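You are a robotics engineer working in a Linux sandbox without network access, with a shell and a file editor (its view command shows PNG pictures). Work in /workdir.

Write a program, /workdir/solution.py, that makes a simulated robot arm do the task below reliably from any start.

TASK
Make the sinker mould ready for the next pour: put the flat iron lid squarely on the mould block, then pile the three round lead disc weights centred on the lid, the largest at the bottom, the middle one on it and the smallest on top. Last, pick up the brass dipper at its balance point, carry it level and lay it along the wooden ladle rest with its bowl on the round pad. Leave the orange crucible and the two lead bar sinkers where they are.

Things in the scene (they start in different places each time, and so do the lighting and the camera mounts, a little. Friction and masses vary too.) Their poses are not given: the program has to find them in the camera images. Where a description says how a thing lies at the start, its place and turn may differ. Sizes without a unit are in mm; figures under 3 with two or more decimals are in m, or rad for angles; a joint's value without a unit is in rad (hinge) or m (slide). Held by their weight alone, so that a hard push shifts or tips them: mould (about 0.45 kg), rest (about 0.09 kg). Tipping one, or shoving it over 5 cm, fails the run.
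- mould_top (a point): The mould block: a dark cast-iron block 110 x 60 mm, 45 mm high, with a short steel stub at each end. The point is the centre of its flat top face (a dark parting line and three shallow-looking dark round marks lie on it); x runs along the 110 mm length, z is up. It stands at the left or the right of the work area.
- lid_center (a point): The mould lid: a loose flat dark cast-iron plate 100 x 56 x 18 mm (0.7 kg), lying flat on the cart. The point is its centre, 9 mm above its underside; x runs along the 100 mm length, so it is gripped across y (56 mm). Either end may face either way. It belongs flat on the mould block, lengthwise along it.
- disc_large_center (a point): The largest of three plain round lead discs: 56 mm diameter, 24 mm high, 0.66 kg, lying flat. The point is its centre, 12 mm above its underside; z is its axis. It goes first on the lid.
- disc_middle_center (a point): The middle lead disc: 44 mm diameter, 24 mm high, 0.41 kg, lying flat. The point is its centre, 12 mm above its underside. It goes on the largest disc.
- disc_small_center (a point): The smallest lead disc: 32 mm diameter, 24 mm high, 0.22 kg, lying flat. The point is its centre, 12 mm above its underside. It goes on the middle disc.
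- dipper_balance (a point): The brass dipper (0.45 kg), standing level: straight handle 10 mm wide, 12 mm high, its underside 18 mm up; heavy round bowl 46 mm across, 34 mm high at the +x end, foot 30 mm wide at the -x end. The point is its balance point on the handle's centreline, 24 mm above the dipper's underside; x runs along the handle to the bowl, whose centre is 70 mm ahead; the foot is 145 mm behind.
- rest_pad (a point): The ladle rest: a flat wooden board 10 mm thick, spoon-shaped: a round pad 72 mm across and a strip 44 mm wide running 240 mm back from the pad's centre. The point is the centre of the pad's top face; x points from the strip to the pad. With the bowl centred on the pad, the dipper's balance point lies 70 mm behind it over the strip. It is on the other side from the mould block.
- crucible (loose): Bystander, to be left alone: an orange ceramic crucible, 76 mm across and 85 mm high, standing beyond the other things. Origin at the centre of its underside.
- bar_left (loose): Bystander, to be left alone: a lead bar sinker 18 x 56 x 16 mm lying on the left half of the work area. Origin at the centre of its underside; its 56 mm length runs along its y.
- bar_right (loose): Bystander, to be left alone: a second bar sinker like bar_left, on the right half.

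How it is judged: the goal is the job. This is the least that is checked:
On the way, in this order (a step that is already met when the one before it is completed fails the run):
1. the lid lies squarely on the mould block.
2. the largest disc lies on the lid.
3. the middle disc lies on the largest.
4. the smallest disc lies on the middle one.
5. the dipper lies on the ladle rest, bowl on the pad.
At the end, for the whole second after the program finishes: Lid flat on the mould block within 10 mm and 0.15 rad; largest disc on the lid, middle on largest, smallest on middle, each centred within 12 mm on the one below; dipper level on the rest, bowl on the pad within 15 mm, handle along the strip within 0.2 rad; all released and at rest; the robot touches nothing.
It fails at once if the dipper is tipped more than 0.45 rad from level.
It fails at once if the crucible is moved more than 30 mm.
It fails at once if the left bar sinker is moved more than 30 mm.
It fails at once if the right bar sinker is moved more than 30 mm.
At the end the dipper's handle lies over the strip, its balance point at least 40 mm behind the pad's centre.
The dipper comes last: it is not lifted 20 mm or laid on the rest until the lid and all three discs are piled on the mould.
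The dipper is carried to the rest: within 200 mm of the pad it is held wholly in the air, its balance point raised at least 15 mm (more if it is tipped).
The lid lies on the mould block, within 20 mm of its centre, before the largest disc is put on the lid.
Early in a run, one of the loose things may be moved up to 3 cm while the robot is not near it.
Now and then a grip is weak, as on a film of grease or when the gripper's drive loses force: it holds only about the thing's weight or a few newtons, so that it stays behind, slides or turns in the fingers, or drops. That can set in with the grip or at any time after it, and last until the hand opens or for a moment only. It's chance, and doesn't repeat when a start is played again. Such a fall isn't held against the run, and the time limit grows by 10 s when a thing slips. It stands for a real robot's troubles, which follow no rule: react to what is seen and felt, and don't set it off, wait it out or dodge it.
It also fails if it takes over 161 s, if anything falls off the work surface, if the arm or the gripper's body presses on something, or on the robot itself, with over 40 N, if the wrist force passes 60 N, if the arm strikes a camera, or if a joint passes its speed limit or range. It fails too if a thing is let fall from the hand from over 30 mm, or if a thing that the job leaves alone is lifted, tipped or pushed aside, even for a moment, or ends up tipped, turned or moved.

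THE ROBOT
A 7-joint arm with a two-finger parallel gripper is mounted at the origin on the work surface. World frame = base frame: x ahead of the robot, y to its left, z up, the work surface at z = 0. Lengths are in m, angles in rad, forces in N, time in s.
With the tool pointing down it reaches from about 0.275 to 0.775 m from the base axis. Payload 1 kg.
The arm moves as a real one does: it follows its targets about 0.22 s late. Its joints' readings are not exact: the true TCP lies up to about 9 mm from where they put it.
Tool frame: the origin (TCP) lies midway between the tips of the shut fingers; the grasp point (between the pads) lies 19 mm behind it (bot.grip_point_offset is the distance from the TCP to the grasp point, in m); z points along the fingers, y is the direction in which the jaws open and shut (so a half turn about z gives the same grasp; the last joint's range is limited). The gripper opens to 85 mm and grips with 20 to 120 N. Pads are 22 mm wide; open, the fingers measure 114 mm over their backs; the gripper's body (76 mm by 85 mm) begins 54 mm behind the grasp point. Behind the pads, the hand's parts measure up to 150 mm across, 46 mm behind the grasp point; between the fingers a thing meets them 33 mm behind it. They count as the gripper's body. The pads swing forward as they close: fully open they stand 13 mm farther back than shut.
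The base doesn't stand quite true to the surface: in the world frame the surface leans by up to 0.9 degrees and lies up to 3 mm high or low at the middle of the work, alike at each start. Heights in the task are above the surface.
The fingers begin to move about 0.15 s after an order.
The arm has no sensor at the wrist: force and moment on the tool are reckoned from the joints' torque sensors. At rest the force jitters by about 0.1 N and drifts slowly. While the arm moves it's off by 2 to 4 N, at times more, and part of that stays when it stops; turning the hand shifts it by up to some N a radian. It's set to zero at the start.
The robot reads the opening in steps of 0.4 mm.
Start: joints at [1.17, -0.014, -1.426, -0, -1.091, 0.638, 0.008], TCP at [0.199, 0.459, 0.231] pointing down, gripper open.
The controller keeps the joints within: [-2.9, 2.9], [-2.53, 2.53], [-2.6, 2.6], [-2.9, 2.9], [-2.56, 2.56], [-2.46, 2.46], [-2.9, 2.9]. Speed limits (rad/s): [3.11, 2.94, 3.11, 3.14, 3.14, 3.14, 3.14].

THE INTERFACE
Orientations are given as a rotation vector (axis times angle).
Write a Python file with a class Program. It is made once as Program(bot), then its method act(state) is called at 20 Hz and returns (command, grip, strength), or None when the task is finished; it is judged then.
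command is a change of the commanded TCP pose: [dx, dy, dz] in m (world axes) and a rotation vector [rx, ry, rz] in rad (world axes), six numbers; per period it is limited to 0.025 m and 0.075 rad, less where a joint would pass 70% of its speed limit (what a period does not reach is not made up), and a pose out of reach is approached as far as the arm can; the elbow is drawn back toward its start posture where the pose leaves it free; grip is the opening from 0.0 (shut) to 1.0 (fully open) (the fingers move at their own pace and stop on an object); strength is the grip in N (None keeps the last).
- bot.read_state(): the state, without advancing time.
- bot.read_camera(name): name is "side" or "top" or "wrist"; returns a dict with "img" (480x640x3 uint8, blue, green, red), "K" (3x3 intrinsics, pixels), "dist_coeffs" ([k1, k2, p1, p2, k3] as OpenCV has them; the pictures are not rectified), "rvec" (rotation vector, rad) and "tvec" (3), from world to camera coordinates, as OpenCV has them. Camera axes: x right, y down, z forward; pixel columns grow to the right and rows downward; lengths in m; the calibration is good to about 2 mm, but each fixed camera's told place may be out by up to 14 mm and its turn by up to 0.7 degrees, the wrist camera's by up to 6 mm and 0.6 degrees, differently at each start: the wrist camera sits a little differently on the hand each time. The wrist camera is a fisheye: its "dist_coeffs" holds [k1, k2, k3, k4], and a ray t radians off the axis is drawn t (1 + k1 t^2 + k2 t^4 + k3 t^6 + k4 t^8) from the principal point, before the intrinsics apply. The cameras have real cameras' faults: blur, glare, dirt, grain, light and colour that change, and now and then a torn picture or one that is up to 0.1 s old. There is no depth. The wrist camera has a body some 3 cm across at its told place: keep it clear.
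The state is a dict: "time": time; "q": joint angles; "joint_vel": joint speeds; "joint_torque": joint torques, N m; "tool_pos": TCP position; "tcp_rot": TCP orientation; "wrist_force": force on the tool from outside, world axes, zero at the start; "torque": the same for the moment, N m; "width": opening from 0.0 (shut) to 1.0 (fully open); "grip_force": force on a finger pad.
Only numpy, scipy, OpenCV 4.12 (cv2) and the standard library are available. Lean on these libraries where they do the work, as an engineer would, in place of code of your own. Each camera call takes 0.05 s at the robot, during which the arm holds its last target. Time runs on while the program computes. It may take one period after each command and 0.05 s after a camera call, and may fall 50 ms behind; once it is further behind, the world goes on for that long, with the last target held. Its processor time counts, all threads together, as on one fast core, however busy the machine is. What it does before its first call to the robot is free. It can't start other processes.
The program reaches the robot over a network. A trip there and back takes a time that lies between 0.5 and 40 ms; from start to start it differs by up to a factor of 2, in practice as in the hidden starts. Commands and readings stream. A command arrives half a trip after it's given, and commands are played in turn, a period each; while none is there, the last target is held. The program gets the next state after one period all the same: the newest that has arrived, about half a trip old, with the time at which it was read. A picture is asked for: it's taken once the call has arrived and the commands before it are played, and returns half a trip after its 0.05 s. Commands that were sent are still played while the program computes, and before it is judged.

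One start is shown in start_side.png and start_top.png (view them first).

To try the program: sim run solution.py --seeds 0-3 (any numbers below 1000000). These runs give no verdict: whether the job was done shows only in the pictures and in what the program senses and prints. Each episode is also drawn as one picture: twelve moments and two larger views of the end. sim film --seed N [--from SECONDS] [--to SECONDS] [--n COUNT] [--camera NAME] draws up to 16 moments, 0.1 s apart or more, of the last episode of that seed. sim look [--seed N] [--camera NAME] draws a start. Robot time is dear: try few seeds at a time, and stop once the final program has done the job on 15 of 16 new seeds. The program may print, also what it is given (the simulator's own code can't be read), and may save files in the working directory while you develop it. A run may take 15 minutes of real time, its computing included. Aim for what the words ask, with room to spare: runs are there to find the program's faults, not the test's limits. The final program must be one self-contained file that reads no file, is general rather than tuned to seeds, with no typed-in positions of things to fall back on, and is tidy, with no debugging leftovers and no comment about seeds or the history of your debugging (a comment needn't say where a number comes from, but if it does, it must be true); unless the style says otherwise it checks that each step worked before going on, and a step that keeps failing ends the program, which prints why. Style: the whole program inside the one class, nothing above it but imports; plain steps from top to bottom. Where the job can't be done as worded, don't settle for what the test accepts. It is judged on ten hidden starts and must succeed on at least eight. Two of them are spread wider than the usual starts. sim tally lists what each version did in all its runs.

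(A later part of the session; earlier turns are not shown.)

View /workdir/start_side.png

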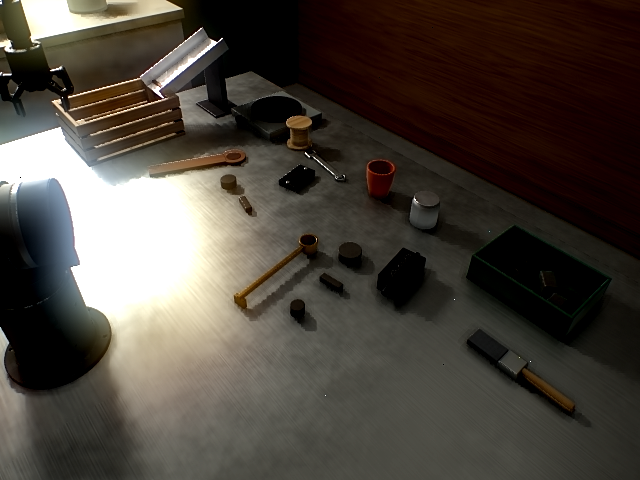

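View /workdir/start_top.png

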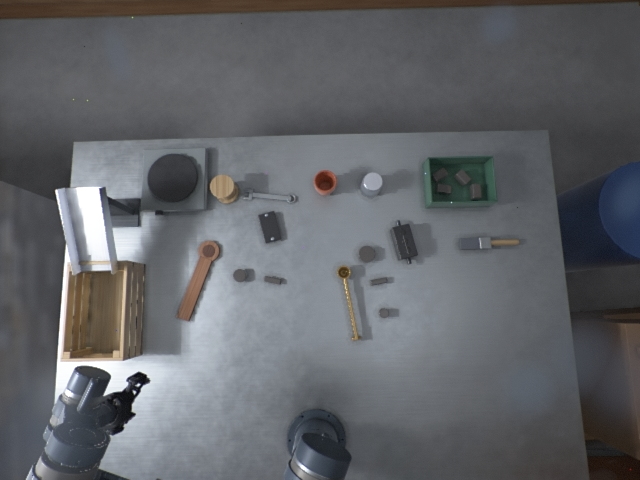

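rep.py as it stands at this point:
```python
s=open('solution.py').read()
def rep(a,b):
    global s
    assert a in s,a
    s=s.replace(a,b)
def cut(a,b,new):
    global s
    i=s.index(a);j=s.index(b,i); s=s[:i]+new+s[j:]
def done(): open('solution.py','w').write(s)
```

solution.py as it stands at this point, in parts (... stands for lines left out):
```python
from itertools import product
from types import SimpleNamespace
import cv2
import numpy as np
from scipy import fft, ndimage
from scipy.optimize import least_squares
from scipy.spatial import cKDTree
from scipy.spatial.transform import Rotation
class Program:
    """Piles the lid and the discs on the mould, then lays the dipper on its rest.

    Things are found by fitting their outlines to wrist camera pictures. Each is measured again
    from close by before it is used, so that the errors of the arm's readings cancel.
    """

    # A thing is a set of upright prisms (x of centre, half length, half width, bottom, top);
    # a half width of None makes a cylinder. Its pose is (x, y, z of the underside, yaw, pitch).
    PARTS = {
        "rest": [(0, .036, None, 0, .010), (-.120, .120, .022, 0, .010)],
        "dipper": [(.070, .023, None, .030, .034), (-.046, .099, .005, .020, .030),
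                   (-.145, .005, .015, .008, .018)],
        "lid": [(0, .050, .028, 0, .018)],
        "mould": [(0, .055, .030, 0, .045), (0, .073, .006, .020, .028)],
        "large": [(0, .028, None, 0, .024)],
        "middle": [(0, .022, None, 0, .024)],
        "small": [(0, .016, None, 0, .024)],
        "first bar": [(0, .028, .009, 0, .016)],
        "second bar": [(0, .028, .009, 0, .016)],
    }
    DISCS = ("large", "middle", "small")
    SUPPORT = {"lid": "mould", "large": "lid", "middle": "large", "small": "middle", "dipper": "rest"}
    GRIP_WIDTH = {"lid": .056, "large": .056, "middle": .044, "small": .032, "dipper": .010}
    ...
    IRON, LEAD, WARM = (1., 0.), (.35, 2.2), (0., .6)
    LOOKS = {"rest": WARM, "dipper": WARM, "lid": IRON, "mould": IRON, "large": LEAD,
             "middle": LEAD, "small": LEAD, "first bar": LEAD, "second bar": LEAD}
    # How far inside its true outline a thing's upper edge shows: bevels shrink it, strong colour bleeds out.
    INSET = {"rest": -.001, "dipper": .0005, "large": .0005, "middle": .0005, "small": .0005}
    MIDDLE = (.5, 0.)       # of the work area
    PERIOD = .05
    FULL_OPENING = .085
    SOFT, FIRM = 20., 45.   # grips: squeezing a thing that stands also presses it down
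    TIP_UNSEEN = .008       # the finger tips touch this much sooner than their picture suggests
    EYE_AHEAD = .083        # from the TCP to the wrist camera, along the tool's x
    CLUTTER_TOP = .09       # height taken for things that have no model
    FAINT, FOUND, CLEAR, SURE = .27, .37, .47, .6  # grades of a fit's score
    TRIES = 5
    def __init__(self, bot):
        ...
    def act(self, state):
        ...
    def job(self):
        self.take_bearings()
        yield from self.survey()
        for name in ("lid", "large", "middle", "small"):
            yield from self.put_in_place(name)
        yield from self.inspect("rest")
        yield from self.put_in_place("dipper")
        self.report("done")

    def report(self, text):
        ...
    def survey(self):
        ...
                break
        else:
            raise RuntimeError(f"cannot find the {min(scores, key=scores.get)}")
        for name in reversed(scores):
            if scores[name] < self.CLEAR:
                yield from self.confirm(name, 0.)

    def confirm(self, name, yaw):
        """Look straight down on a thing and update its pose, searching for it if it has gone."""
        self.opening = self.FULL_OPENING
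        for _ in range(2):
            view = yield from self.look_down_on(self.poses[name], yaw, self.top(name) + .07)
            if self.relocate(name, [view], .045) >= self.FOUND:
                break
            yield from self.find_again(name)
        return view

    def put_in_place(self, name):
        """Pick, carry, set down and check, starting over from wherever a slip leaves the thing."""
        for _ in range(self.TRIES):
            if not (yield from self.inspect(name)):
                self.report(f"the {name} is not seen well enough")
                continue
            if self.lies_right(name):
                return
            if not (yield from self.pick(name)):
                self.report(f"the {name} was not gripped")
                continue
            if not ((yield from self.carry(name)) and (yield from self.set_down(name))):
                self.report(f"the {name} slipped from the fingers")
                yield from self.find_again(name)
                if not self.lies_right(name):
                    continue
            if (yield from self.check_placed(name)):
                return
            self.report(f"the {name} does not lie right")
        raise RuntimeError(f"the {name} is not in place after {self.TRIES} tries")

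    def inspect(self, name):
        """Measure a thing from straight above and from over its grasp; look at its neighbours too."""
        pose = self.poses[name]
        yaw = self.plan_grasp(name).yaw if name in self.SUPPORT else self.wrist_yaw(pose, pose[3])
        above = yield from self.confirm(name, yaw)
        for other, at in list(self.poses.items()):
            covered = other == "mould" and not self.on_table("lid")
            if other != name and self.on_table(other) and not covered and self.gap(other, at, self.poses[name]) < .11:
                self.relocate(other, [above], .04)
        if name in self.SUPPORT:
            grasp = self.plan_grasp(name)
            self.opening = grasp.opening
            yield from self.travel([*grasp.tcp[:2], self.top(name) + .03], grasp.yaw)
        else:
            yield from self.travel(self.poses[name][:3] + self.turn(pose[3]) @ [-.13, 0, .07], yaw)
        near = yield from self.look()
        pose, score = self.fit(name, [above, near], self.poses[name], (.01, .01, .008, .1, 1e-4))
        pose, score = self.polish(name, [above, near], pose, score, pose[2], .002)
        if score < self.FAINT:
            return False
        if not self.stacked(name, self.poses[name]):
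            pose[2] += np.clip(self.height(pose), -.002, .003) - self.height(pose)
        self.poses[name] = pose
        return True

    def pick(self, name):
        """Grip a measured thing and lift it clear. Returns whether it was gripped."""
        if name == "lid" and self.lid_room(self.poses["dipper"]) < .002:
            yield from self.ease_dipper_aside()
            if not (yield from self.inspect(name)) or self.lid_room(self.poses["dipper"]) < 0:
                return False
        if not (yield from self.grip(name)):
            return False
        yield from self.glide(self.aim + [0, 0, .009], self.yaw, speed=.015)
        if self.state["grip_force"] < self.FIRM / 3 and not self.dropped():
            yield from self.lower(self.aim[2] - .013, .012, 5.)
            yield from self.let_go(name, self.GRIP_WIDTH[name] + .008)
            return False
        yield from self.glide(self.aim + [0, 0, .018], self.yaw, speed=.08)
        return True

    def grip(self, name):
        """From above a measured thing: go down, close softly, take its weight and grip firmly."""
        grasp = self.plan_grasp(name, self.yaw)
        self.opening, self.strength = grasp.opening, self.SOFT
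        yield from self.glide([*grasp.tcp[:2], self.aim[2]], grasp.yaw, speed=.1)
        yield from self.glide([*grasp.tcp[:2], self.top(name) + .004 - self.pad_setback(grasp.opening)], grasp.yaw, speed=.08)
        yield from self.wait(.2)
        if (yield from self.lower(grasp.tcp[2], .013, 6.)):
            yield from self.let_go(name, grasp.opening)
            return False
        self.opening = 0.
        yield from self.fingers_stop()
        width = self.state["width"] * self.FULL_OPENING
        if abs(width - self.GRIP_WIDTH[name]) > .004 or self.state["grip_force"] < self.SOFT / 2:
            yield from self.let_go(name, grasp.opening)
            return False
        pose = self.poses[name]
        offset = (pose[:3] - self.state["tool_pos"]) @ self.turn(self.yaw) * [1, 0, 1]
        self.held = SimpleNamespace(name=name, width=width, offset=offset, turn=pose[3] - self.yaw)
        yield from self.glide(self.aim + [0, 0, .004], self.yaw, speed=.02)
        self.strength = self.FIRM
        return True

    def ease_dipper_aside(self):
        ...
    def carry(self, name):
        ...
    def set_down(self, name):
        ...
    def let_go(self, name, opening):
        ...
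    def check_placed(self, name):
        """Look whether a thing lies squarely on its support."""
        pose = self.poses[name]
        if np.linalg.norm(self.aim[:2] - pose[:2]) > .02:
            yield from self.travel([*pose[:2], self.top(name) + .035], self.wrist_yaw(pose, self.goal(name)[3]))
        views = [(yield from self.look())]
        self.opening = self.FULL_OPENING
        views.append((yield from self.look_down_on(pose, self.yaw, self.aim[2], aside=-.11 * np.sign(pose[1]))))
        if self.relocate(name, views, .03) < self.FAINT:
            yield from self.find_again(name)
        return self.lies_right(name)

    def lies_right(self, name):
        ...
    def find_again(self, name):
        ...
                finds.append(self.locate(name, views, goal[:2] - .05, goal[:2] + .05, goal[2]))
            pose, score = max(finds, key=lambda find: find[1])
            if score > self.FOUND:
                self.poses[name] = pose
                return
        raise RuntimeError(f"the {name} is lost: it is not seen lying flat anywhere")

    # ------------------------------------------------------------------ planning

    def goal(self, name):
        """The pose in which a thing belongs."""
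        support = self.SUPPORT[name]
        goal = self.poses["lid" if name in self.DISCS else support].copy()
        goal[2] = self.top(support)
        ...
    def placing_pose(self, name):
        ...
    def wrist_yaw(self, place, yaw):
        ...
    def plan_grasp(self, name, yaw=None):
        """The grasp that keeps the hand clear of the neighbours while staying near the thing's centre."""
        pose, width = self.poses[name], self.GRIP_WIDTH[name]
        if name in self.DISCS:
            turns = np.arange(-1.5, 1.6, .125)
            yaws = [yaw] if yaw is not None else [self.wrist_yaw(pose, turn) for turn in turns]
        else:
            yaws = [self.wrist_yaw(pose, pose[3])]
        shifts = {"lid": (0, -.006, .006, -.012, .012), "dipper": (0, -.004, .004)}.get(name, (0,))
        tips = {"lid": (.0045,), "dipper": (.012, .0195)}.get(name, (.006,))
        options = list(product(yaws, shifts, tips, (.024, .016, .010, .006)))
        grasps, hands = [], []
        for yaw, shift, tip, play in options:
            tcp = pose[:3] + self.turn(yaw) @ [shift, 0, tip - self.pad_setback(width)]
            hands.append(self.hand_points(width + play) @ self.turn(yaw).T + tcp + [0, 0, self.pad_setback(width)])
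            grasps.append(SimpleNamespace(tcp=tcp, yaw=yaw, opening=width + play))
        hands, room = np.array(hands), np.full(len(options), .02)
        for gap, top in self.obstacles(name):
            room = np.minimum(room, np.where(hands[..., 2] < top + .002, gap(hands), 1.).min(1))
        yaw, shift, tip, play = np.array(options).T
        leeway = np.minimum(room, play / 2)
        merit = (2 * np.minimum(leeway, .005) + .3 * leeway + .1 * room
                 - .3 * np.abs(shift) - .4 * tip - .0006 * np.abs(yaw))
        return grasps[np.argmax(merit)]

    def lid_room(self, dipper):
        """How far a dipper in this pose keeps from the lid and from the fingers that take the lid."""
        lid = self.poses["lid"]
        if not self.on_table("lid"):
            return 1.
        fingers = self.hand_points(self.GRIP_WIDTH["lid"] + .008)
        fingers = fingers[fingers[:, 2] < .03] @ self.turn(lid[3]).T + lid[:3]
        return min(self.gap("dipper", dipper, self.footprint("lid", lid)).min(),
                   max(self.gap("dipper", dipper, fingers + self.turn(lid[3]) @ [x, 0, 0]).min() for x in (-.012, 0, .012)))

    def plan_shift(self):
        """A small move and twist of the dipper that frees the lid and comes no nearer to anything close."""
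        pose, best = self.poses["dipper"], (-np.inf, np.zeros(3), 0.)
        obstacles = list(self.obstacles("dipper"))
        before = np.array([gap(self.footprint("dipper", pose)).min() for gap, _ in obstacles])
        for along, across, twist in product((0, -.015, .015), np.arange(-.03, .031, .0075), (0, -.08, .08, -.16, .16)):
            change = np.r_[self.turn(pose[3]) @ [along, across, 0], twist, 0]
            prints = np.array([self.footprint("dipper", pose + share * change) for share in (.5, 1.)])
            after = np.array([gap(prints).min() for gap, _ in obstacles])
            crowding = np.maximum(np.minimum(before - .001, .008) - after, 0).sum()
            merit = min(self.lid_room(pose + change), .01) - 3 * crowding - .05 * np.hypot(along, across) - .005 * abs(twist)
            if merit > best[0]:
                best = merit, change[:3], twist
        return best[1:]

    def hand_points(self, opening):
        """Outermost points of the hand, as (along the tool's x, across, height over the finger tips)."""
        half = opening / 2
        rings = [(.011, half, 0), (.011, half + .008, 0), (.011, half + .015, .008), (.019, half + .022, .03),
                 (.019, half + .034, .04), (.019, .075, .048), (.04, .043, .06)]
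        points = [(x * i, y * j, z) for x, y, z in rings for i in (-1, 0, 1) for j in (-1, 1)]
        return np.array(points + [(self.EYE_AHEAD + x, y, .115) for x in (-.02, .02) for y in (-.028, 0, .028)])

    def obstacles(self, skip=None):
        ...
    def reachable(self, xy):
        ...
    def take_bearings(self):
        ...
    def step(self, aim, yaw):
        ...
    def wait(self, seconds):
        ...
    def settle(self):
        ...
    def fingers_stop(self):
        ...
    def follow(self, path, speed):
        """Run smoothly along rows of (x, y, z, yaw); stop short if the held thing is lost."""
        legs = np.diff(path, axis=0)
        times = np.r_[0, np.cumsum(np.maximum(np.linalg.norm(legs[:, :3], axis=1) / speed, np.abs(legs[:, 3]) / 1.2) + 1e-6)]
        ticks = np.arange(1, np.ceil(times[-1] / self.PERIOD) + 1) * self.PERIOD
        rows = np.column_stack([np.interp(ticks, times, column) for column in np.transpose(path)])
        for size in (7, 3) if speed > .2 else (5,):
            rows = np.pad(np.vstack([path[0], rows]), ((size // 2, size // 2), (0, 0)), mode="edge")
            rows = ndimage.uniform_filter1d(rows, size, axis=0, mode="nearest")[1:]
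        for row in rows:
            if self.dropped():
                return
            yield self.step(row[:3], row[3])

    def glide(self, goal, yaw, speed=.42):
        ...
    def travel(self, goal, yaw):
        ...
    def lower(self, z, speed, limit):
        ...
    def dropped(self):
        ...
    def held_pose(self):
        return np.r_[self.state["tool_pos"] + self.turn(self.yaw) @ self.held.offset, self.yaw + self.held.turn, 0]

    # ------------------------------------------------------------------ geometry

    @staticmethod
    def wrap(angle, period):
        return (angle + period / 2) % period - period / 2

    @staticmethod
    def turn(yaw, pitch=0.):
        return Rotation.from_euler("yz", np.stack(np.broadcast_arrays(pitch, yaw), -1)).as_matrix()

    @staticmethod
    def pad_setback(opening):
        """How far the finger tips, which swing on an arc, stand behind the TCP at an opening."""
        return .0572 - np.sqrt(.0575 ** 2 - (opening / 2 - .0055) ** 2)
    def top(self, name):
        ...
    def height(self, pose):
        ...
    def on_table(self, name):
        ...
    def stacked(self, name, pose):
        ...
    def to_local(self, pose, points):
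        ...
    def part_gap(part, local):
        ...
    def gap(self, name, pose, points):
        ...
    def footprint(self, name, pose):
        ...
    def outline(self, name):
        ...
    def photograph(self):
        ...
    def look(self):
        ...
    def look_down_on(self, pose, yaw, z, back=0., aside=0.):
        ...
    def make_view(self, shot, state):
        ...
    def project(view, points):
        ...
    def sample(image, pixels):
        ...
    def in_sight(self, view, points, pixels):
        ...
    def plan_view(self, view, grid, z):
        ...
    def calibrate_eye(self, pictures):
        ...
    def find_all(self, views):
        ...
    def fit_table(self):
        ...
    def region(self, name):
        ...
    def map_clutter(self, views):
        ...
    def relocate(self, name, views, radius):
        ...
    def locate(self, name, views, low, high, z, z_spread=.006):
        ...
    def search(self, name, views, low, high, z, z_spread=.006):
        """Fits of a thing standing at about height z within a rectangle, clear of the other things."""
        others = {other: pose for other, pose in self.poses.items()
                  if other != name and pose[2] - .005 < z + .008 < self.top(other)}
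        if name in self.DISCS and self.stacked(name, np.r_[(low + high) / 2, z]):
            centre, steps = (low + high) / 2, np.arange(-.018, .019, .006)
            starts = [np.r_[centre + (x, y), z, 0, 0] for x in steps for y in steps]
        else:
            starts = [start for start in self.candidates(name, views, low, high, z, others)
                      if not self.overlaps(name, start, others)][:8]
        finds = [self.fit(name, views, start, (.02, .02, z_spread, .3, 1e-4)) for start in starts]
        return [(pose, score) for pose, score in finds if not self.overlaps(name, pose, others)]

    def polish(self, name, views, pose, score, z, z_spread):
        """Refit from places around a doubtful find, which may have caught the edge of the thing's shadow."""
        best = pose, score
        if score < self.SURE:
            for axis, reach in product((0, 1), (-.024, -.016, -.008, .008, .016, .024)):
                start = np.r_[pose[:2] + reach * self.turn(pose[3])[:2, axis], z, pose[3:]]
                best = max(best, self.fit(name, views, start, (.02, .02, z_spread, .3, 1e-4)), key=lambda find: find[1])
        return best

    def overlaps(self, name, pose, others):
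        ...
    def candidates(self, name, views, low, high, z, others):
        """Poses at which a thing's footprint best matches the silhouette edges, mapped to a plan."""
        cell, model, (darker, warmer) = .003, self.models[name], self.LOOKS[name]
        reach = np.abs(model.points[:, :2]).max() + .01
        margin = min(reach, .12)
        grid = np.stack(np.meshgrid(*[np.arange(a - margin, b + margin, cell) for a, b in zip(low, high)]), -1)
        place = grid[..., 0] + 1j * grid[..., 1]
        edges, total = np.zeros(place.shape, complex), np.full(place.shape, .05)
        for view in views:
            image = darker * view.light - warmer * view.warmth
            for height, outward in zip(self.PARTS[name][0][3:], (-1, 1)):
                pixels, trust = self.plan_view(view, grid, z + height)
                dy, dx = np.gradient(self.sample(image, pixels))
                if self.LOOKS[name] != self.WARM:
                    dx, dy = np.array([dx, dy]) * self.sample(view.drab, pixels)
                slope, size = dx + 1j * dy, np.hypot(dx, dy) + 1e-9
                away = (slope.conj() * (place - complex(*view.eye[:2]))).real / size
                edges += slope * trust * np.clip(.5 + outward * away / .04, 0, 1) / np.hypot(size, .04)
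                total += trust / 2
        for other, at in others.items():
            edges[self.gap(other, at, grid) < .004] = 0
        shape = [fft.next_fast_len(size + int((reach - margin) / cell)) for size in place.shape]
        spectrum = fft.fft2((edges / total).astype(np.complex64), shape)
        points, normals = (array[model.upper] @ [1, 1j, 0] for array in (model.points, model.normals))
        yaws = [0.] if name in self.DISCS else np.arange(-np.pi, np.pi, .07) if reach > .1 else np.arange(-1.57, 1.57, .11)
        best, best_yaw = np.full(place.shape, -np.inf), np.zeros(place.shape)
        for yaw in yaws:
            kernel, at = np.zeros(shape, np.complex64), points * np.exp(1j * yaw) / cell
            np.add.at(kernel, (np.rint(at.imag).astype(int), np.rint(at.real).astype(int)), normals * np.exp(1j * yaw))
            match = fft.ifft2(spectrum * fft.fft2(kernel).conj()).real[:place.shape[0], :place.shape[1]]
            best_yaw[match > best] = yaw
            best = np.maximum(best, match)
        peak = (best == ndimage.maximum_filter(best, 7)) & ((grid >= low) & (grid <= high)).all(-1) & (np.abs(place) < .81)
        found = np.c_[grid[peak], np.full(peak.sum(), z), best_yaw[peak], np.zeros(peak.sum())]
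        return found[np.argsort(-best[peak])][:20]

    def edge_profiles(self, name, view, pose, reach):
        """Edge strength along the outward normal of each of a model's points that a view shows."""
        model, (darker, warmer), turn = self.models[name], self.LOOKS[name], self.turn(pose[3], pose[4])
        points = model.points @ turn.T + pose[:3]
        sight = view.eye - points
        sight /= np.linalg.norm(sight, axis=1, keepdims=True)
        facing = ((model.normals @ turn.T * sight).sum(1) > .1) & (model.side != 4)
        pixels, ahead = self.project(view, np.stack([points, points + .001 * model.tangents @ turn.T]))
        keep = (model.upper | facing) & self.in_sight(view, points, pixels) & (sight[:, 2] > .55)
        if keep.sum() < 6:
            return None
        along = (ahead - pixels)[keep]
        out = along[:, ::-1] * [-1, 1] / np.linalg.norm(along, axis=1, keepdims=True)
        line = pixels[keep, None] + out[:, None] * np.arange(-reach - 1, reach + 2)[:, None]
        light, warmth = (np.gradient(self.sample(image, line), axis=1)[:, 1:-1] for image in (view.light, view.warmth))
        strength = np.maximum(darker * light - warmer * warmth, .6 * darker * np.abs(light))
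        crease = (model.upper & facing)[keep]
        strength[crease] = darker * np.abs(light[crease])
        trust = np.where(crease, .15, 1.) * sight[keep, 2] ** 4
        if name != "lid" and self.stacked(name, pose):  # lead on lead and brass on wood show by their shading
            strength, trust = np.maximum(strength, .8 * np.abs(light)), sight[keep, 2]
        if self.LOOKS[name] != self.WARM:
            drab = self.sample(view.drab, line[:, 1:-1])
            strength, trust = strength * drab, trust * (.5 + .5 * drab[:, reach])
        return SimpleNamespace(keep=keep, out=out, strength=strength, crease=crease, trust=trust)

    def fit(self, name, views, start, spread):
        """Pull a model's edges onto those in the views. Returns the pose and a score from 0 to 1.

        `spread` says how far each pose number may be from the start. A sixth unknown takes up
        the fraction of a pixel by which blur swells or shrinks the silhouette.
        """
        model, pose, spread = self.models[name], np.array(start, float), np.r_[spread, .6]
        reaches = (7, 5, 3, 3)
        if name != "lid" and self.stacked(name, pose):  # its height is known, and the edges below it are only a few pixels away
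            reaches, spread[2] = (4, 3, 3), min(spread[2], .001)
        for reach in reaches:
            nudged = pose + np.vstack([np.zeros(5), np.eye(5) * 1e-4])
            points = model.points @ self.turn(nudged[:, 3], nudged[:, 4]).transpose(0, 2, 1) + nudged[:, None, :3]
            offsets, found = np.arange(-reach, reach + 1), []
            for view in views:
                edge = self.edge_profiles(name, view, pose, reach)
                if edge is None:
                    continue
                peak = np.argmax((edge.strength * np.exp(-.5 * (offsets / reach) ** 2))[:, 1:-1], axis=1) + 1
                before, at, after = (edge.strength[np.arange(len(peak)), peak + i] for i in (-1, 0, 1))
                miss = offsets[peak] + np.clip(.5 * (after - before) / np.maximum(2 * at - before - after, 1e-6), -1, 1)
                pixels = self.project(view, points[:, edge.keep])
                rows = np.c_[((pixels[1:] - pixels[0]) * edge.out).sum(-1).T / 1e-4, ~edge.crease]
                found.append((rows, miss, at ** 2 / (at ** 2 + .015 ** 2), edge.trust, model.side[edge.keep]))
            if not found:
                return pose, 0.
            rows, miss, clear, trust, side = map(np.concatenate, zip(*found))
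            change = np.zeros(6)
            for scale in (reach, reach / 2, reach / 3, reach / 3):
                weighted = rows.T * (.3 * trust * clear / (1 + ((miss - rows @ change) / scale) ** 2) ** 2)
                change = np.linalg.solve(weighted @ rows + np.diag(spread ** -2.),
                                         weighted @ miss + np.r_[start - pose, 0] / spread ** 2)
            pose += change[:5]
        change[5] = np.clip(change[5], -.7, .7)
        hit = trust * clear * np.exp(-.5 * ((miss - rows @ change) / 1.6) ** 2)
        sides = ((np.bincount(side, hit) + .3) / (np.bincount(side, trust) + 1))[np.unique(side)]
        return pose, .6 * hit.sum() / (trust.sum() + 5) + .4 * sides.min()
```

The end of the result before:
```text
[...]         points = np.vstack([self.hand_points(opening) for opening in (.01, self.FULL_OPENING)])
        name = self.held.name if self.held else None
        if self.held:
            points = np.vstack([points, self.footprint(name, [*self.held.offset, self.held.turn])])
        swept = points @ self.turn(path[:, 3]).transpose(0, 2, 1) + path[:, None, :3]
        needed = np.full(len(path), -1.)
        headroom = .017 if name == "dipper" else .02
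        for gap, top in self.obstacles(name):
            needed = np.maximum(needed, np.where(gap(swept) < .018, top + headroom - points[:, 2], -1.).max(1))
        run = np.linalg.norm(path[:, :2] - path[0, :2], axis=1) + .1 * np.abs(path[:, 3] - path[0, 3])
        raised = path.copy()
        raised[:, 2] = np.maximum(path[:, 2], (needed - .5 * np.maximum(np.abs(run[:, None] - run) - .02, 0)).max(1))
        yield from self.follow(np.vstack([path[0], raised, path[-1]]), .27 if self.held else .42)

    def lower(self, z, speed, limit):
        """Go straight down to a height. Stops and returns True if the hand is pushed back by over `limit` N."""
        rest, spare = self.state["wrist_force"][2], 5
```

```bash
cd /workdir; python3 - <<'E'
from rep import *
import rep as r, re
# pose without pitch
rep("underside, yaw, pitch).","underside, yaw).")
rep('''    def turn(yaw, pitch=0.):
        return Rotation.from_euler("yz", np.stack(np.broadcast_arrays(pitch, yaw), -1)).as_matrix()''','''    def turn(yaw):
        return Rotation.from_rotvec(np.multiply.outer(yaw, [0., 0., 1.])).as_matrix()''')
r.s=r.s.replace(", 1e-4))","))").replace("self.turn(pose[3], pose[4])","self.turn(pose[3])").replace("self.turn(nudged[:, 3], nudged[:, 4])","self.turn(nudged[:, 3])")
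rep("twist, 0]","twist]"); rep("self.yaw + self.held.turn, 0]","self.yaw + self.held.turn]"); rep("(x, y), z, 0, 0]","(x, y), z, 0]")
rep(", best_yaw[peak], np.zeros(peak.sum())]",", best_yaw[peak]]"); rep("z, pose[3:]]","z, pose[3]]")
rep("np.vstack([np.zeros(5), np.eye(5) * 1e-4])","np.vstack([np.zeros(4), np.eye(4) * 1e-4])")
rep("change = np.zeros(6)","change = np.zeros(5)"); rep("pose += change[:5]","pose += change[:4]"); rep("change[5] = np.clip(change[5]","change[4] = np.clip(change[4]")
rep("A sixth unknown","A fifth unknown")
rep('''        yield from self.inspect("rest")
''','''        if not (yield from self.inspect("rest")):
            raise RuntimeError("the rest is not seen well enough")
''')
i=r.s.index("    def confirm(");j=r.s.index("    def put_in_place(");r.s=r.s[:i]+r.s[j:]
rep('''    def pick(self''','''    def confirm(self, name, yaw):
        """Look straight down on a thing and update its pose, searching for it if it has gone."""
        self.opening = self.FULL_OPENING
        view = yield from self.look_down_on(self.poses[name], yaw, self.top(name) + .07)
        if self.relocate(name, [view], .045) < self.FOUND:
            yield from self.find_again(name)
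            view = yield from self.look_down_on(self.poses[name], yaw, self.top(name) + .07)
            self.relocate(name, [view], .045)
        return view

    def pick(self''')
rep('''                yield from self.find_again(name)
                if not self.lies_right(name):''','''                if not (yield from self.find_again(name)):
                    raise RuntimeError(f"the {name} is not seen lying flat anywhere")
                if not self.lies_right(name):''')
cut('''        if self.relocate(name, views, .03) < self.FAINT:''','''    # ------------------------------------------------------------------ planning''','''        seen = self.relocate(name, views, .03) >= self.FAINT or (yield from self.find_again(name))
        return seen and self.lies_right(name)

    def lies_right(self, name):
        error = self.poses[name] - self.goal(name)
        askew = 0 if name in self.DISCS else self.wrap(error[3], 2 * np.pi if name == "dipper" else np.pi)
        return np.hypot(*error[:2]) < (.006 if name == "lid" else .007) and abs(error[2]) < .01 and abs(askew) < .07

    def find_again(self, name):
        """Search the table and a thing's support for it, nearby first. Returns whether it was found."""
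        if self.held:
            self.held, self.opening = None, self.GRIP_WIDTH[name] + .008
        yield from self.glide([*self.aim[:2], max(self.aim[2], .15)], self.yaw)
        self.opening = self.FULL_OPENING
        last, views = self.poses[name], []
        side = np.copysign(1, last[1])
        for radius, stations in ((.15, [last[:2] + (-.08, y * side) for y in (.02, -.11)]),
                                 (.9, [(.42, y * side) for y in (.36, .12, -.12, -.36)])):
            for station in stations:
                yield from self.travel([*self.reachable(station), .2], 0.)
                views.append((yield from self.look()))
            low, high = np.maximum(last[:2] - radius, (.15, -.6)), np.minimum(last[:2] + radius, (.85, .6))
            finds = [self.locate(name, views, low, high, last[2] - self.height(last))]
            if name in self.SUPPORT:
                goal = self.goal(name)
                finds.append(self.locate(name, views, goal[:2] - .05, goal[:2] + .05, goal[2]))
            pose, score = max(finds, key=lambda find: find[1])
            if score > (self.CLEAR if radius < .9 else self.FOUND):
                self.poses[name] = pose
                return True
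        return False

''')
rep('''        shifts = {"lid": (0, -.006, .006, -.012, .012), "dipper": (0, -.004, .004)}.get(name, (0,))
        tips = {"lid": (.0045,), "dipper": (.012, .0195)}''','''        shifts = {"lid": np.arange(-4, 5) * .006, "dipper": (0, -.004, .004)}.get(name, (0,))
        tips = {"lid": (.0045,), "dipper": (.012, .0195, .021)}''')
rep("for i in (-1, 0, 1) for j in (-1, 1)]","for i in (-1, -.5, 0, .5, 1) for j in (-1, 1)]")
rep('''        yield from self.glide([*grasp.tcp[:2], self.top(name) + .004 - self.pad_setback(grasp.opening)], grasp.yaw, speed=.08)
''','''        brink = self.top(name) + .004 - self.pad_setback(grasp.opening)
        yield from self.glide([*grasp.tcp[:2], brink], grasp.yaw, speed=.08)
''')
rep('''        return min(self.gap("dipper", dipper, self.footprint("lid", lid)).min(),
                   max(self.gap("dipper", dipper, fingers + self.turn(lid[3]) @ [x, 0, 0]).min() for x in (-.012, 0, .012)))''','''        grasps = [self.gap("dipper", dipper, fingers + self.turn(lid[3]) @ [x, 0, 0]).min() for x in (-.012, 0, .012)]
        return min(self.gap("dipper", dipper, self.footprint("lid", lid)).min(), max(grasps))''')
rep('''            merit = min(self.lid_room(pose + change), .01) - 3 * crowding - .05 * np.hypot(along, across) - .005 * abs(twist)''','''            effort = .05 * np.hypot(along, across) + .005 * abs(twist)
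            merit = min(self.lid_room(pose + change), .01) - 3 * crowding - effort''')
rep('''        times = np.r_[0, np.cumsum(np.maximum(np.linalg.norm(legs[:, :3], axis=1) / speed, np.abs(legs[:, 3]) / 1.2) + 1e-6)]''','''        spans = np.maximum(np.linalg.norm(legs[:, :3], axis=1) / speed, np.abs(legs[:, 3]) / self.TURN_RATE)
        times = np.r_[0, np.cumsum(spans + 1e-6)]''')
rep("    FULL_OPENING =","    TURN_RATE = 1.2         # of the hand, rad/s\n    FULL_OPENING =")
done()
E
awk 'length>120{print FILENAME":"NR": "length}' solution.py; sed -n '/def lower/,$p' solution.py
```

```text
solution.py:658: 123
solution.py:662: 123
solution.py:674: 128
solution.py:771: 123
solution.py:779: 123
solution.py:817: 128
    def lower(self, z, speed, limit):
        """Go straight down to a height. Stops and returns True if the hand is pushed back by over `limit` N."""
        rest, spare = self.state["wrist_force"][2], 5
        while spare and not self.dropped():
            if self.state["wrist_force"][2] - rest > limit:
                yield self.step([*self.aim[:2], max(self.aim[2], self.state["tool_pos"][2])], self.yaw)
                return True
            spare -= self.aim[2] <= z
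            yield self.step([*self.aim[:2], max(z, self.aim[2] - speed * self.PERIOD)], self.yaw)
        return False

    def dropped(self):
        """Whether the fingers have closed on nothing; if so, the thing is taken to be below them."""
        if self.held is None or self.state["width"] * self.FULL_OPENING > self.held.width - .005:
            return False
        pose = self.poses[self.held.name] = self.held_pose()
        pose[2] -= self.height(pose)
        return True

    def held_pose(self):
        return np.r_[self.state["tool_pos"] + self.turn(self.yaw) @ self.held.offset, self.yaw + self.held.turn]

    # ------------------------------------------------------------------ geometry

    @staticmethod
    def wrap(angle, period):
        return (angle + period / 2) % period - period / 2

    @staticmethod
    def turn(yaw):
        return Rotation.from_rotvec(np.multiply.outer(yaw, [0., 0., 1.])).as_matrix()

    @staticmethod
    def pad_setback(opening):
        """How far the finger tips, which swing on an arc, stand behind the TCP at an opening."""
        return .0572 - np.sqrt(.0575 ** 2 - (opening / 2 - .0055) ** 2)

    def top(self, name):
        return self.poses[name][2] + self.PARTS[name][0][4]

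    def height(self, pose):
        return pose[2] - self.floor - self.slope @ (pose[:2] - self.MIDDLE)

    def on_table(self, name):
        return self.height(self.poses[name]) < .025

    def stacked(self, name, pose):
        """Whether a pose is up on the thing's support rather than on the table."""
        return name in self.SUPPORT and self.height(pose) > (.007 if name == "dipper" else .03)

    def to_local(self, pose, points):
        return (points[..., :2] - pose[:2]) @ self.turn(pose[3])[:2, :2]

    @staticmethod
    def part_gap(part, local):
        """Signed distance from points in a thing's frame to the footprint of one of its parts."""
        cx, a, b = part[:3]
        x, y = np.abs(local[..., 0] - cx), np.abs(local[..., 1])
        if b is None:
            return np.hypot(x, y) - a
        return np.hypot(np.maximum(x - a, 0), np.maximum(y - b, 0)) + np.minimum(np.maximum(x - a, y - b), 0)

    def gap(self, name, pose, points):
        local = self.to_local(pose, points)
        return np.min([self.part_gap(part, local) for part in self.PARTS[name]], axis=0)

    def footprint(self, name, pose):
        model = self.models[name]
        return (model.points[model.upper] * [1, 1, 0]) @ self.turn(pose[3]).T + pose[:3]

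    def outline(self, name):
        """Points along a thing's upper and lower edges, with outward normals, grouped by side."""
        angle = np.linspace(0, 2 * np.pi, 44, endpoint=False)
        circle, rows = np.c_[np.cos(angle), np.sin(angle)], []
        for part in self.PARTS[name]:
            cx, a, b, bottom, top = part
            if b is None:
                xy, normal = a * circle, circle
            else:
                u, v = (np.linspace(.002 - half, half - .002, max(3, int(half / .002))) for half in (a, b))
                xy = np.vstack([np.c_[u, 0 * u + b], np.c_[0 * v + a, v]])
                normal = np.repeat([[0., 1.], [1., 0.]], [len(u), len(v)], axis=0)
                xy, normal = np.vstack([xy, -xy]), np.vstack([normal, -normal])
            xy = xy + [cx, 0]
            side = np.rint(np.arctan2(normal[:, 1], normal[:, 0]) / (np.pi / 2)) % 4
            if b is None and len(self.PARTS[name]) > 1:  # the bowl and the pad count as a side of their own
                side[:] = 5
            free = np.ones(len(xy), bool)
            for other in self.PARTS[name]:
                free &= other is part or self.part_gap(other, xy) > .001
            rows += [np.c_[xy - inset * normal, 0 * side + z, normal, 0 * side + (z == top), side][free]
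                     for z, inset in ((top, self.INSET.get(name, 0.)), (bottom, 0.))]
        if name == "lid":  # its two bright studs tell it from the mould and show it on the mould
            ring, ones = circle[::3], np.ones(len(circle[::3]))
            rows += [np.c_[.0058 * ring + [x, 0], .020 * ones, -ring, ones, 4 * ones] for x in (-.042, .042)]
        rows = np.vstack(rows)
        normals = np.c_[rows[:, 3:5], np.zeros(len(rows))]
        return SimpleNamespace(points=rows[:, :3], normals=normals, tangents=np.cross([0, 0, 1.], normals),
                               upper=rows[:, 5] > 0, side=rows[:, 6].astype(int))

    # ------------------------------------------------------------------ pictures

    def photograph(self):
        """A wrist picture taken at rest: the median of three, which rejects a torn or stale one."""
        yield from self.settle()
        shots = [self.bot.read_camera("wrist") for _ in range(3)]
        self.state = self.bot.read_state()
        self.take_bearings()
        a, b, c = (shot["img"] for shot in shots)
        return dict(shots[-1], img=np.maximum(np.minimum(a, b), np.minimum(np.maximum(a, b), c))), self.state

    def look(self):
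        return self.make_view(*(yield from self.photograph()))

    def look_down_on(self, pose, yaw, z, back=0., aside=0.):
        """Take a picture with the camera over a place, or back or aside from it, and the TCP at height z."""
        xy = pose[:2] + self.turn(yaw)[:2, :2] @ [-self.EYE_AHEAD - back, aside]
        yield from self.travel([*self.reachable(xy), z], yaw)
        return (yield from self.look())

    def make_view(self, shot, state):
        tool = Rotation.from_rotvec(state["tcp_rot"]).as_matrix()
        rot = Rotation.from_rotvec(np.ravel(shot["rvec"])).as_matrix()
        log = cv2.log(cv2.GaussianBlur(cv2.medianBlur(shot["img"], 3).astype(np.float32), (0, 0), 1.) + 15)
        warmth = cv2.GaussianBlur(log[..., 2] - log[..., 0], (0, 0), 1.)
        warmth -= np.median(warmth[40:300:4, 120:520:4])
        return SimpleNamespace(
            light=cv2.transform(log, np.full((1, 3), 1 / 3)), warmth=warmth,
            drab=cv2.erode((warmth < .33).astype(np.float32), np.ones((9, 9))),
            K=np.array(shot["K"], float), dist=np.array(shot["dist_coeffs"], float), rot=rot,
            eye=tool @ self.eye_shift - rot.T @ np.ravel(shot["tvec"]), tool=tool,
            tcp=np.array(state["tool_pos"]), opening=state["width"] * self.FULL_OPENING)

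    @staticmethod
    def project(view, points):
        rays = (points.reshape(-1, 3) - view.eye) @ view.rot.T
        flat = rays[:, :2] / np.maximum(rays[:, 2:], 1e-3)
        return cv2.fisheye.distortPoints(flat[None], view.K, view.dist).reshape(points.shape[:-1] + (2,))

    @staticmethod
    def sample(image, pixels):
        return cv2.remap(image, pixels.astype(np.float32), None, cv2.INTER_LINEAR, borderMode=cv2.BORDER_REPLICATE)

    def in_sight(self, view, points, pixels):
        """Which points are in the picture and not behind the hand."""
        seen = (np.abs(pixels[..., 0] - 320) < 300) & (np.abs(pixels[..., 1] - 240) < 234)
        eye, local = (view.eye - view.tcp) @ view.tool, (points - view.tcp) @ view.tool
        for face in (-.012, .012):
            share = (eye[0] - face) / np.maximum(eye[0] - local[..., 0], 1e-6)
            y, z = (eye[i] + share * (local[..., i] - eye[i]) for i in (1, 2))
            beside = np.abs(y) - view.opening / 2
            finger = (z < .003 - self.TIP_UNSEEN - self.pad_setback(view.opening)) & (beside > -.003)
            seen &= ~((share < 1) & (beside < .02 - np.minimum(z + .02, 0)) & (finger | (z < -.055)))
        return seen

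    def plan_view(self, view, grid, z):
        """Pixels at which a view shows a level grid of points, and how much to trust each."""
        points = np.dstack([grid, np.full(grid.shape[:2], z)])
        pixels = self.project(view, points)
        slant = ((grid[..., 0] - view.eye[0]) ** 2 + (grid[..., 1] - view.eye[1]) ** 2) / (view.eye[2] - z) ** 2
        return pixels, self.in_sight(view, points, pixels) / (1 + 3 * slant) ** 2

    def calibrate_eye(self, pictures):
        """Shift the told place of the wrist camera so that the open finger pads appear where they are."""
        self.eye_shift = np.zeros(3)
        views = [self.make_view(*picture) for picture in pictures]
        view, light = views[0], np.mean([v.light for v in views], axis=0)
        half, tip = view.opening / 2, -self.pad_setback(view.opening) - self.TIP_UNSEEN
        points, tangents = [], []
        for side in (-1, 1):
            corners = np.array([[.011, half + .004, tip], [.011, half, tip], [-.011, half, tip],
                                [-.011, half, tip - .033]]) * [1, side, 1]
            for a, b in zip(corners, corners[1:]):
                points += [a + share * (b - a) for share in np.linspace(.1, .9, 14)]
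                tangents += [side * (b - a) * .02] * 14
        points = np.array(points) @ view.tool.T + view.tcp
        along = self.project(view, points + np.array(tangents) @ view.tool.T) - self.project(view, points)
        out = along[:, ::-1] * [-1, 1] / np.linalg.norm(along, axis=1, keepdims=True)
        for span, count in ((.015, 21), (.0016, 9), (.0005, 7)):
            shifts = self.eye_shift + np.stack(np.meshgrid(*[np.linspace(-span, span, count)] * 3), -1).reshape(-1, 3)
            pixels = self.project(view, points - (shifts @ view.tool.T)[:, None])
            contrast = np.tanh(3 * (self.sample(light, pixels + out) - self.sample(light, pixels - out))).mean(1)
            self.eye_shift = shifts[np.argmax(contrast)]

    # ------------------------------------------------------------------ finding things

    def find_all(self, views):
        """Find all things and return their scores. Clear fits claim their places before doubtful ones."""
        self.poses, self.clutter, scores = {}, None, {}
        while len(scores) < len(self.PARTS):
            wanted = [name for name in self.PARTS if name not in scores]
            if wanted[0] in ("rest", "dipper"):
                wanted = wanted[:1]
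            finds = [(name, *find) for name in wanted for find in self.search(name, views, *self.region(name), self.floor)]
            if not finds:
                return {wanted[0]: 0.}
            for rank, (name, pose, score) in enumerate(sorted(finds, key=lambda find: -find[2])):
                if (rank == 0 or score >= self.CLEAR) and name not in scores and not self.overlaps(name, pose, self.poses):
                    self.poses[name], scores[name] = self.polish(name, views, pose, score, self.floor, .006)
            self.floor = np.median([pose[2] for pose in self.poses.values()])
            if wanted == ["dipper"]:
                self.map_clutter(views)
        self.fit_table()
        return scores

    def fit_table(self):
        """Fit a plane to the heights at which the things were found, and stand them on it."""
        places = np.array([pose[:3] for pose in self.poses.values()])
        rows = np.c_[np.ones(len(places)), places[:, :2] - self.MIDDLE]
        plane = least_squares(lambda p: np.r_[rows @ p - places[:, 2], .1 * p[1:]], np.zeros(3), loss="soft_l1", f_scale=.002).x
        self.floor, self.slope = plane[0], plane[1:]
        for pose in self.poses.values():
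            pose[2] -= self.height(pose)

    def region(self, name):
        """Corners of the part of the work area in which a thing can start."""
        low, high = np.array([.28, -.55]), np.array([.74, .55])
        if name == "mould":
            (low if self.poses["rest"][1] < 0 else high)[1] = 0.
        return low, high

    def map_clutter(self, views):
        """Note the places, well over the table, at which every view shows something unknown."""
        grid = np.stack(np.meshgrid(np.arange(.2, .9, .008), np.arange(-.65, .65, .008)), -1)
        odd, count = np.ones(grid.shape[:2], bool), np.zeros(grid.shape[:2])
        for view in views:
            pixels, trust = self.plan_view(view, grid, self.floor + .05)
            odd &= (np.abs(self.sample(view.warmth, pixels)) > .22) | (trust < .02)
            count += trust >= .02
        for name in ("rest", "dipper"):
            odd &= self.gap(name, self.poses[name], grid) > .025
        odd = ndimage.binary_opening(odd & (count > 0), np.ones((3, 3)))
        if odd.any():
            self.clutter = cKDTree(grid[ndimage.binary_dilation(odd)])

    def relocate(self, name, views, radius):
        """Look for a thing around its last place, favouring that place. Returns the score."""
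        old, z_spread = self.poses[name], .002 if len(views) > 1 else .0004  # one view says little of height
        pose, score = self.fit(name, views, old, (.01, .01, z_spread, .1))
        if score < self.SURE:
            elsewhere, its_score = self.locate(name, views, old[:2] - radius, old[:2] + radius, old[2], z_spread)
            if its_score > max(score + .07, self.FOUND):
                pose, score = elsewhere, its_score
        if score >= self.FOUND:
            self.poses[name] = pose
        return score

    def locate(self, name, views, low, high, z, z_spread=.006):
        """The best of a search's fits, and its score."""
        finds = self.search(name, views, low, high, z, z_spread)
        if not finds:
            return None, 0.
        return self.polish(name, views, *max(finds, key=lambda find: find[1]), z, z_spread)

    def search(self, name, views, low, high, z, z_spread=.006):
        """Fits of a thing standing at about height z within a rectangle, clear of the other things."""
        others = {other: pose for other, pose in self.poses.items()
                  if other != name and pose[2] - .005 < z + .008 < self.top(other)}
        if name in self.DISCS and self.stacked(name, np.r_[(low + high) / 2, z]):
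            centre, steps = (low + high) / 2, np.arange(-.018, .019, .006)
            starts = [np.r_[centre + (x, y), z, 0] for x in steps for y in steps]
        else:
            starts = [start for start in self.candidates(name, views, low, high, z, others)
                      if not self.overlaps(name, start, others)][:8]
        finds = [self.fit(name, views, start, (.02, .02, z_spread, .3)) for start in starts]
        return [(pose, score) for pose, score in finds if not self.overlaps(name, pose, others)]

    def polish(self, name, views, pose, score, z, z_spread):
        """Refit from places around a doubtful find, which may have caught the edge of the thing's shadow."""
        best = pose, score
        if score < self.SURE:
            for axis, reach in product((0, 1), (-.024, -.016, -.008, .008, .016, .024)):
                start = np.r_[pose[:2] + reach * self.turn(pose[3])[:2, axis], z, pose[3]]
                best = max(best, self.fit(name, views, start, (.02, .02, z_spread, .3)), key=lambda find: find[1])
        return best

    def overlaps(self, name, pose, others):
        if self.clutter is not None and self.clutter.query(pose[:2])[0] < .008:
            return True
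        inner = .6 * self.footprint(name, pose) + .4 * pose[:3]
        return any(np.mean(self.gap(other, at, inner) < .002) > .25 for other, at in others.items())

    def candidates(self, name, views, low, high, z, others):
        """Poses at which a thing's footprint best matches the silhouette edges, mapped to a plan."""
        cell, model, (darker, warmer) = .003, self.models[name], self.LOOKS[name]
        reach = np.abs(model.points[:, :2]).max() + .01
        margin = min(reach, .12)
        grid = np.stack(np.meshgrid(*[np.arange(a - margin, b + margin, cell) for a, b in zip(low, high)]), -1)
        place = grid[..., 0] + 1j * grid[..., 1]
        edges, total = np.zeros(place.shape, complex), np.full(place.shape, .05)
        for view in views:
            image = darker * view.light - warmer * view.warmth
            for height, outward in zip(self.PARTS[name][0][3:], (-1, 1)):
                pixels, trust = self.plan_view(view, grid, z + height)
                dy, dx = np.gradient(self.sample(image, pixels))
                if self.LOOKS[name] != self.WARM:
                    dx, dy = np.array([dx, dy]) * self.sample(view.drab, pixels)
                slope, size = dx + 1j * dy, np.hypot(dx, dy) + 1e-9
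                away = (slope.conj() * (place - complex(*view.eye[:2]))).real / size
                edges += slope * trust * np.clip(.5 + outward * away / .04, 0, 1) / np.hypot(size, .04)
                total += trust / 2
        for other, at in others.items():
            edges[self.gap(other, at, grid) < .004] = 0
        shape = [fft.next_fast_len(size + int((reach - margin) / cell)) for size in place.shape]
        spectrum = fft.fft2((edges / total).astype(np.complex64), shape)
        points, normals = (array[model.upper] @ [1, 1j, 0] for array in (model.points, model.normals))
        yaws = [0.] if name in self.DISCS else np.arange(-np.pi, np.pi, .07) if reach > .1 else np.arange(-1.57, 1.57, .11)
        best, best_yaw = np.full(place.shape, -np.inf), np.zeros(place.shape)
        for yaw in yaws:
            kernel, at = np.zeros(shape, np.complex64), points * np.exp(1j * yaw) / cell
            np.add.at(kernel, (np.rint(at.imag).astype(int), np.rint(at.real).astype(int)), normals * np.exp(1j * yaw))
            match = fft.ifft2(spectrum * fft.fft2(kernel).conj()).real[:place.shape[0], :place.shape[1]]
            best_yaw[match > best] = yaw
            best = np.maximum(best, match)
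        peak = (best == ndimage.maximum_filter(best, 7)) & ((grid >= low) & (grid <= high)).all(-1) & (np.abs(place) < .81)
        found = np.c_[grid[peak], np.full(peak.sum(), z), best_yaw[peak]]
        return found[np.argsort(-best[peak])][:20]

    def edge_profiles(self, name, view, pose, reach):
        """Edge strength along the outward normal of each of a model's points that a view shows."""
        model, (darker, warmer), turn = self.models[name], self.LOOKS[name], self.turn(pose[3])
        points = model.points @ turn.T + pose[:3]
        sight = view.eye - points
        sight /= np.linalg.norm(sight, axis=1, keepdims=True)
        facing = ((model.normals @ turn.T * sight).sum(1) > .1) & (model.side != 4)
        pixels, ahead = self.project(view, np.stack([points, points + .001 * model.tangents @ turn.T]))
        keep = (model.upper | facing) & self.in_sight(view, points, pixels) & (sight[:, 2] > .55)
        if keep.sum() < 6:
            return None
        along = (ahead - pixels)[keep]
        out = along[:, ::-1] * [-1, 1] / np.linalg.norm(along, axis=1, keepdims=True)
        line = pixels[keep, None] + out[:, None] * np.arange(-reach - 1, reach + 2)[:, None]
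        light, warmth = (np.gradient(self.sample(image, line), axis=1)[:, 1:-1] for image in (view.light, view.warmth))
        strength = np.maximum(darker * light - warmer * warmth, .6 * darker * np.abs(light))
        crease = (model.upper & facing)[keep]
        strength[crease] = darker * np.abs(light[crease])
        trust = np.where(crease, .15, 1.) * sight[keep, 2] ** 4
        if name != "lid" and self.stacked(name, pose):  # lead on lead and brass on wood show by their shading
            strength, trust = np.maximum(strength, .8 * np.abs(light)), sight[keep, 2]
        if self.LOOKS[name] != self.WARM:
            drab = self.sample(view.drab, line[:, 1:-1])
            strength, trust = strength * drab, trust * (.5 + .5 * drab[:, reach])
        return SimpleNamespace(keep=keep, out=out, strength=strength, crease=crease, trust=trust)

    def fit(self, name, views, start, spread):
        """Pull a model's edges onto those in the views. Returns the pose and a score from 0 to 1.

        `spread` says how far each pose number may be from the start. A fifth unknown takes up
        the fraction of a pixel by which blur swells or shrinks the silhouette.
        """
        model, pose, spread = self.models[name], np.array(start, float), np.r_[spread, .6]
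        reaches = (7, 5, 3, 3)
        if name != "lid" and self.stacked(name, pose):  # its height is known, and the edges below it are only a few pixels away
            reaches, spread[2] = (4, 3, 3), min(spread[2], .001)
        for reach in reaches:
            nudged = pose + np.vstack([np.zeros(4), np.eye(4) * 1e-4])
            points = model.points @ self.turn(nudged[:, 3]).transpose(0, 2, 1) + nudged[:, None, :3]
            offsets, found = np.arange(-reach, reach + 1), []
            for view in views:
                edge = self.edge_profiles(name, view, pose, reach)
                if edge is None:
                    continue
                peak = np.argmax((edge.strength * np.exp(-.5 * (offsets / reach) ** 2))[:, 1:-1], axis=1) + 1
                before, at, after = (edge.strength[np.arange(len(peak)), peak + i] for i in (-1, 0, 1))
                miss = offsets[peak] + np.clip(.5 * (after - before) / np.maximum(2 * at - before - after, 1e-6), -1, 1)
                pixels = self.project(view, points[:, edge.keep])
                rows = np.c_[((pixels[1:] - pixels[0]) * edge.out).sum(-1).T / 1e-4, ~edge.crease]
                found.append((rows, miss, at ** 2 / (at ** 2 + .015 ** 2), edge.trust, model.side[edge.keep]))
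            if not found:
                return pose, 0.
            rows, miss, clear, trust, side = map(np.concatenate, zip(*found))
            change = np.zeros(5)
            for scale in (reach, reach / 2, reach / 3, reach / 3):
                weighted = rows.T * (.3 * trust * clear / (1 + ((miss - rows @ change) / scale) ** 2) ** 2)
                change = np.linalg.solve(weighted @ rows + np.diag(spread ** -2.),
                                         weighted @ miss + np.r_[start - pose, 0] / spread ** 2)
            pose += change[:4]
        change[4] = np.clip(change[4], -.7, .7)
        hit = trust * clear * np.exp(-.5 * ((miss - rows @ change) / 1.6) ** 2)
        sides = ((np.bincount(side, hit) + .3) / (np.bincount(side, trust) + 1))[np.unique(side)]
        return pose, .6 * hit.sum() / (trust.sum() + 5) + .4 * sides.min()
```

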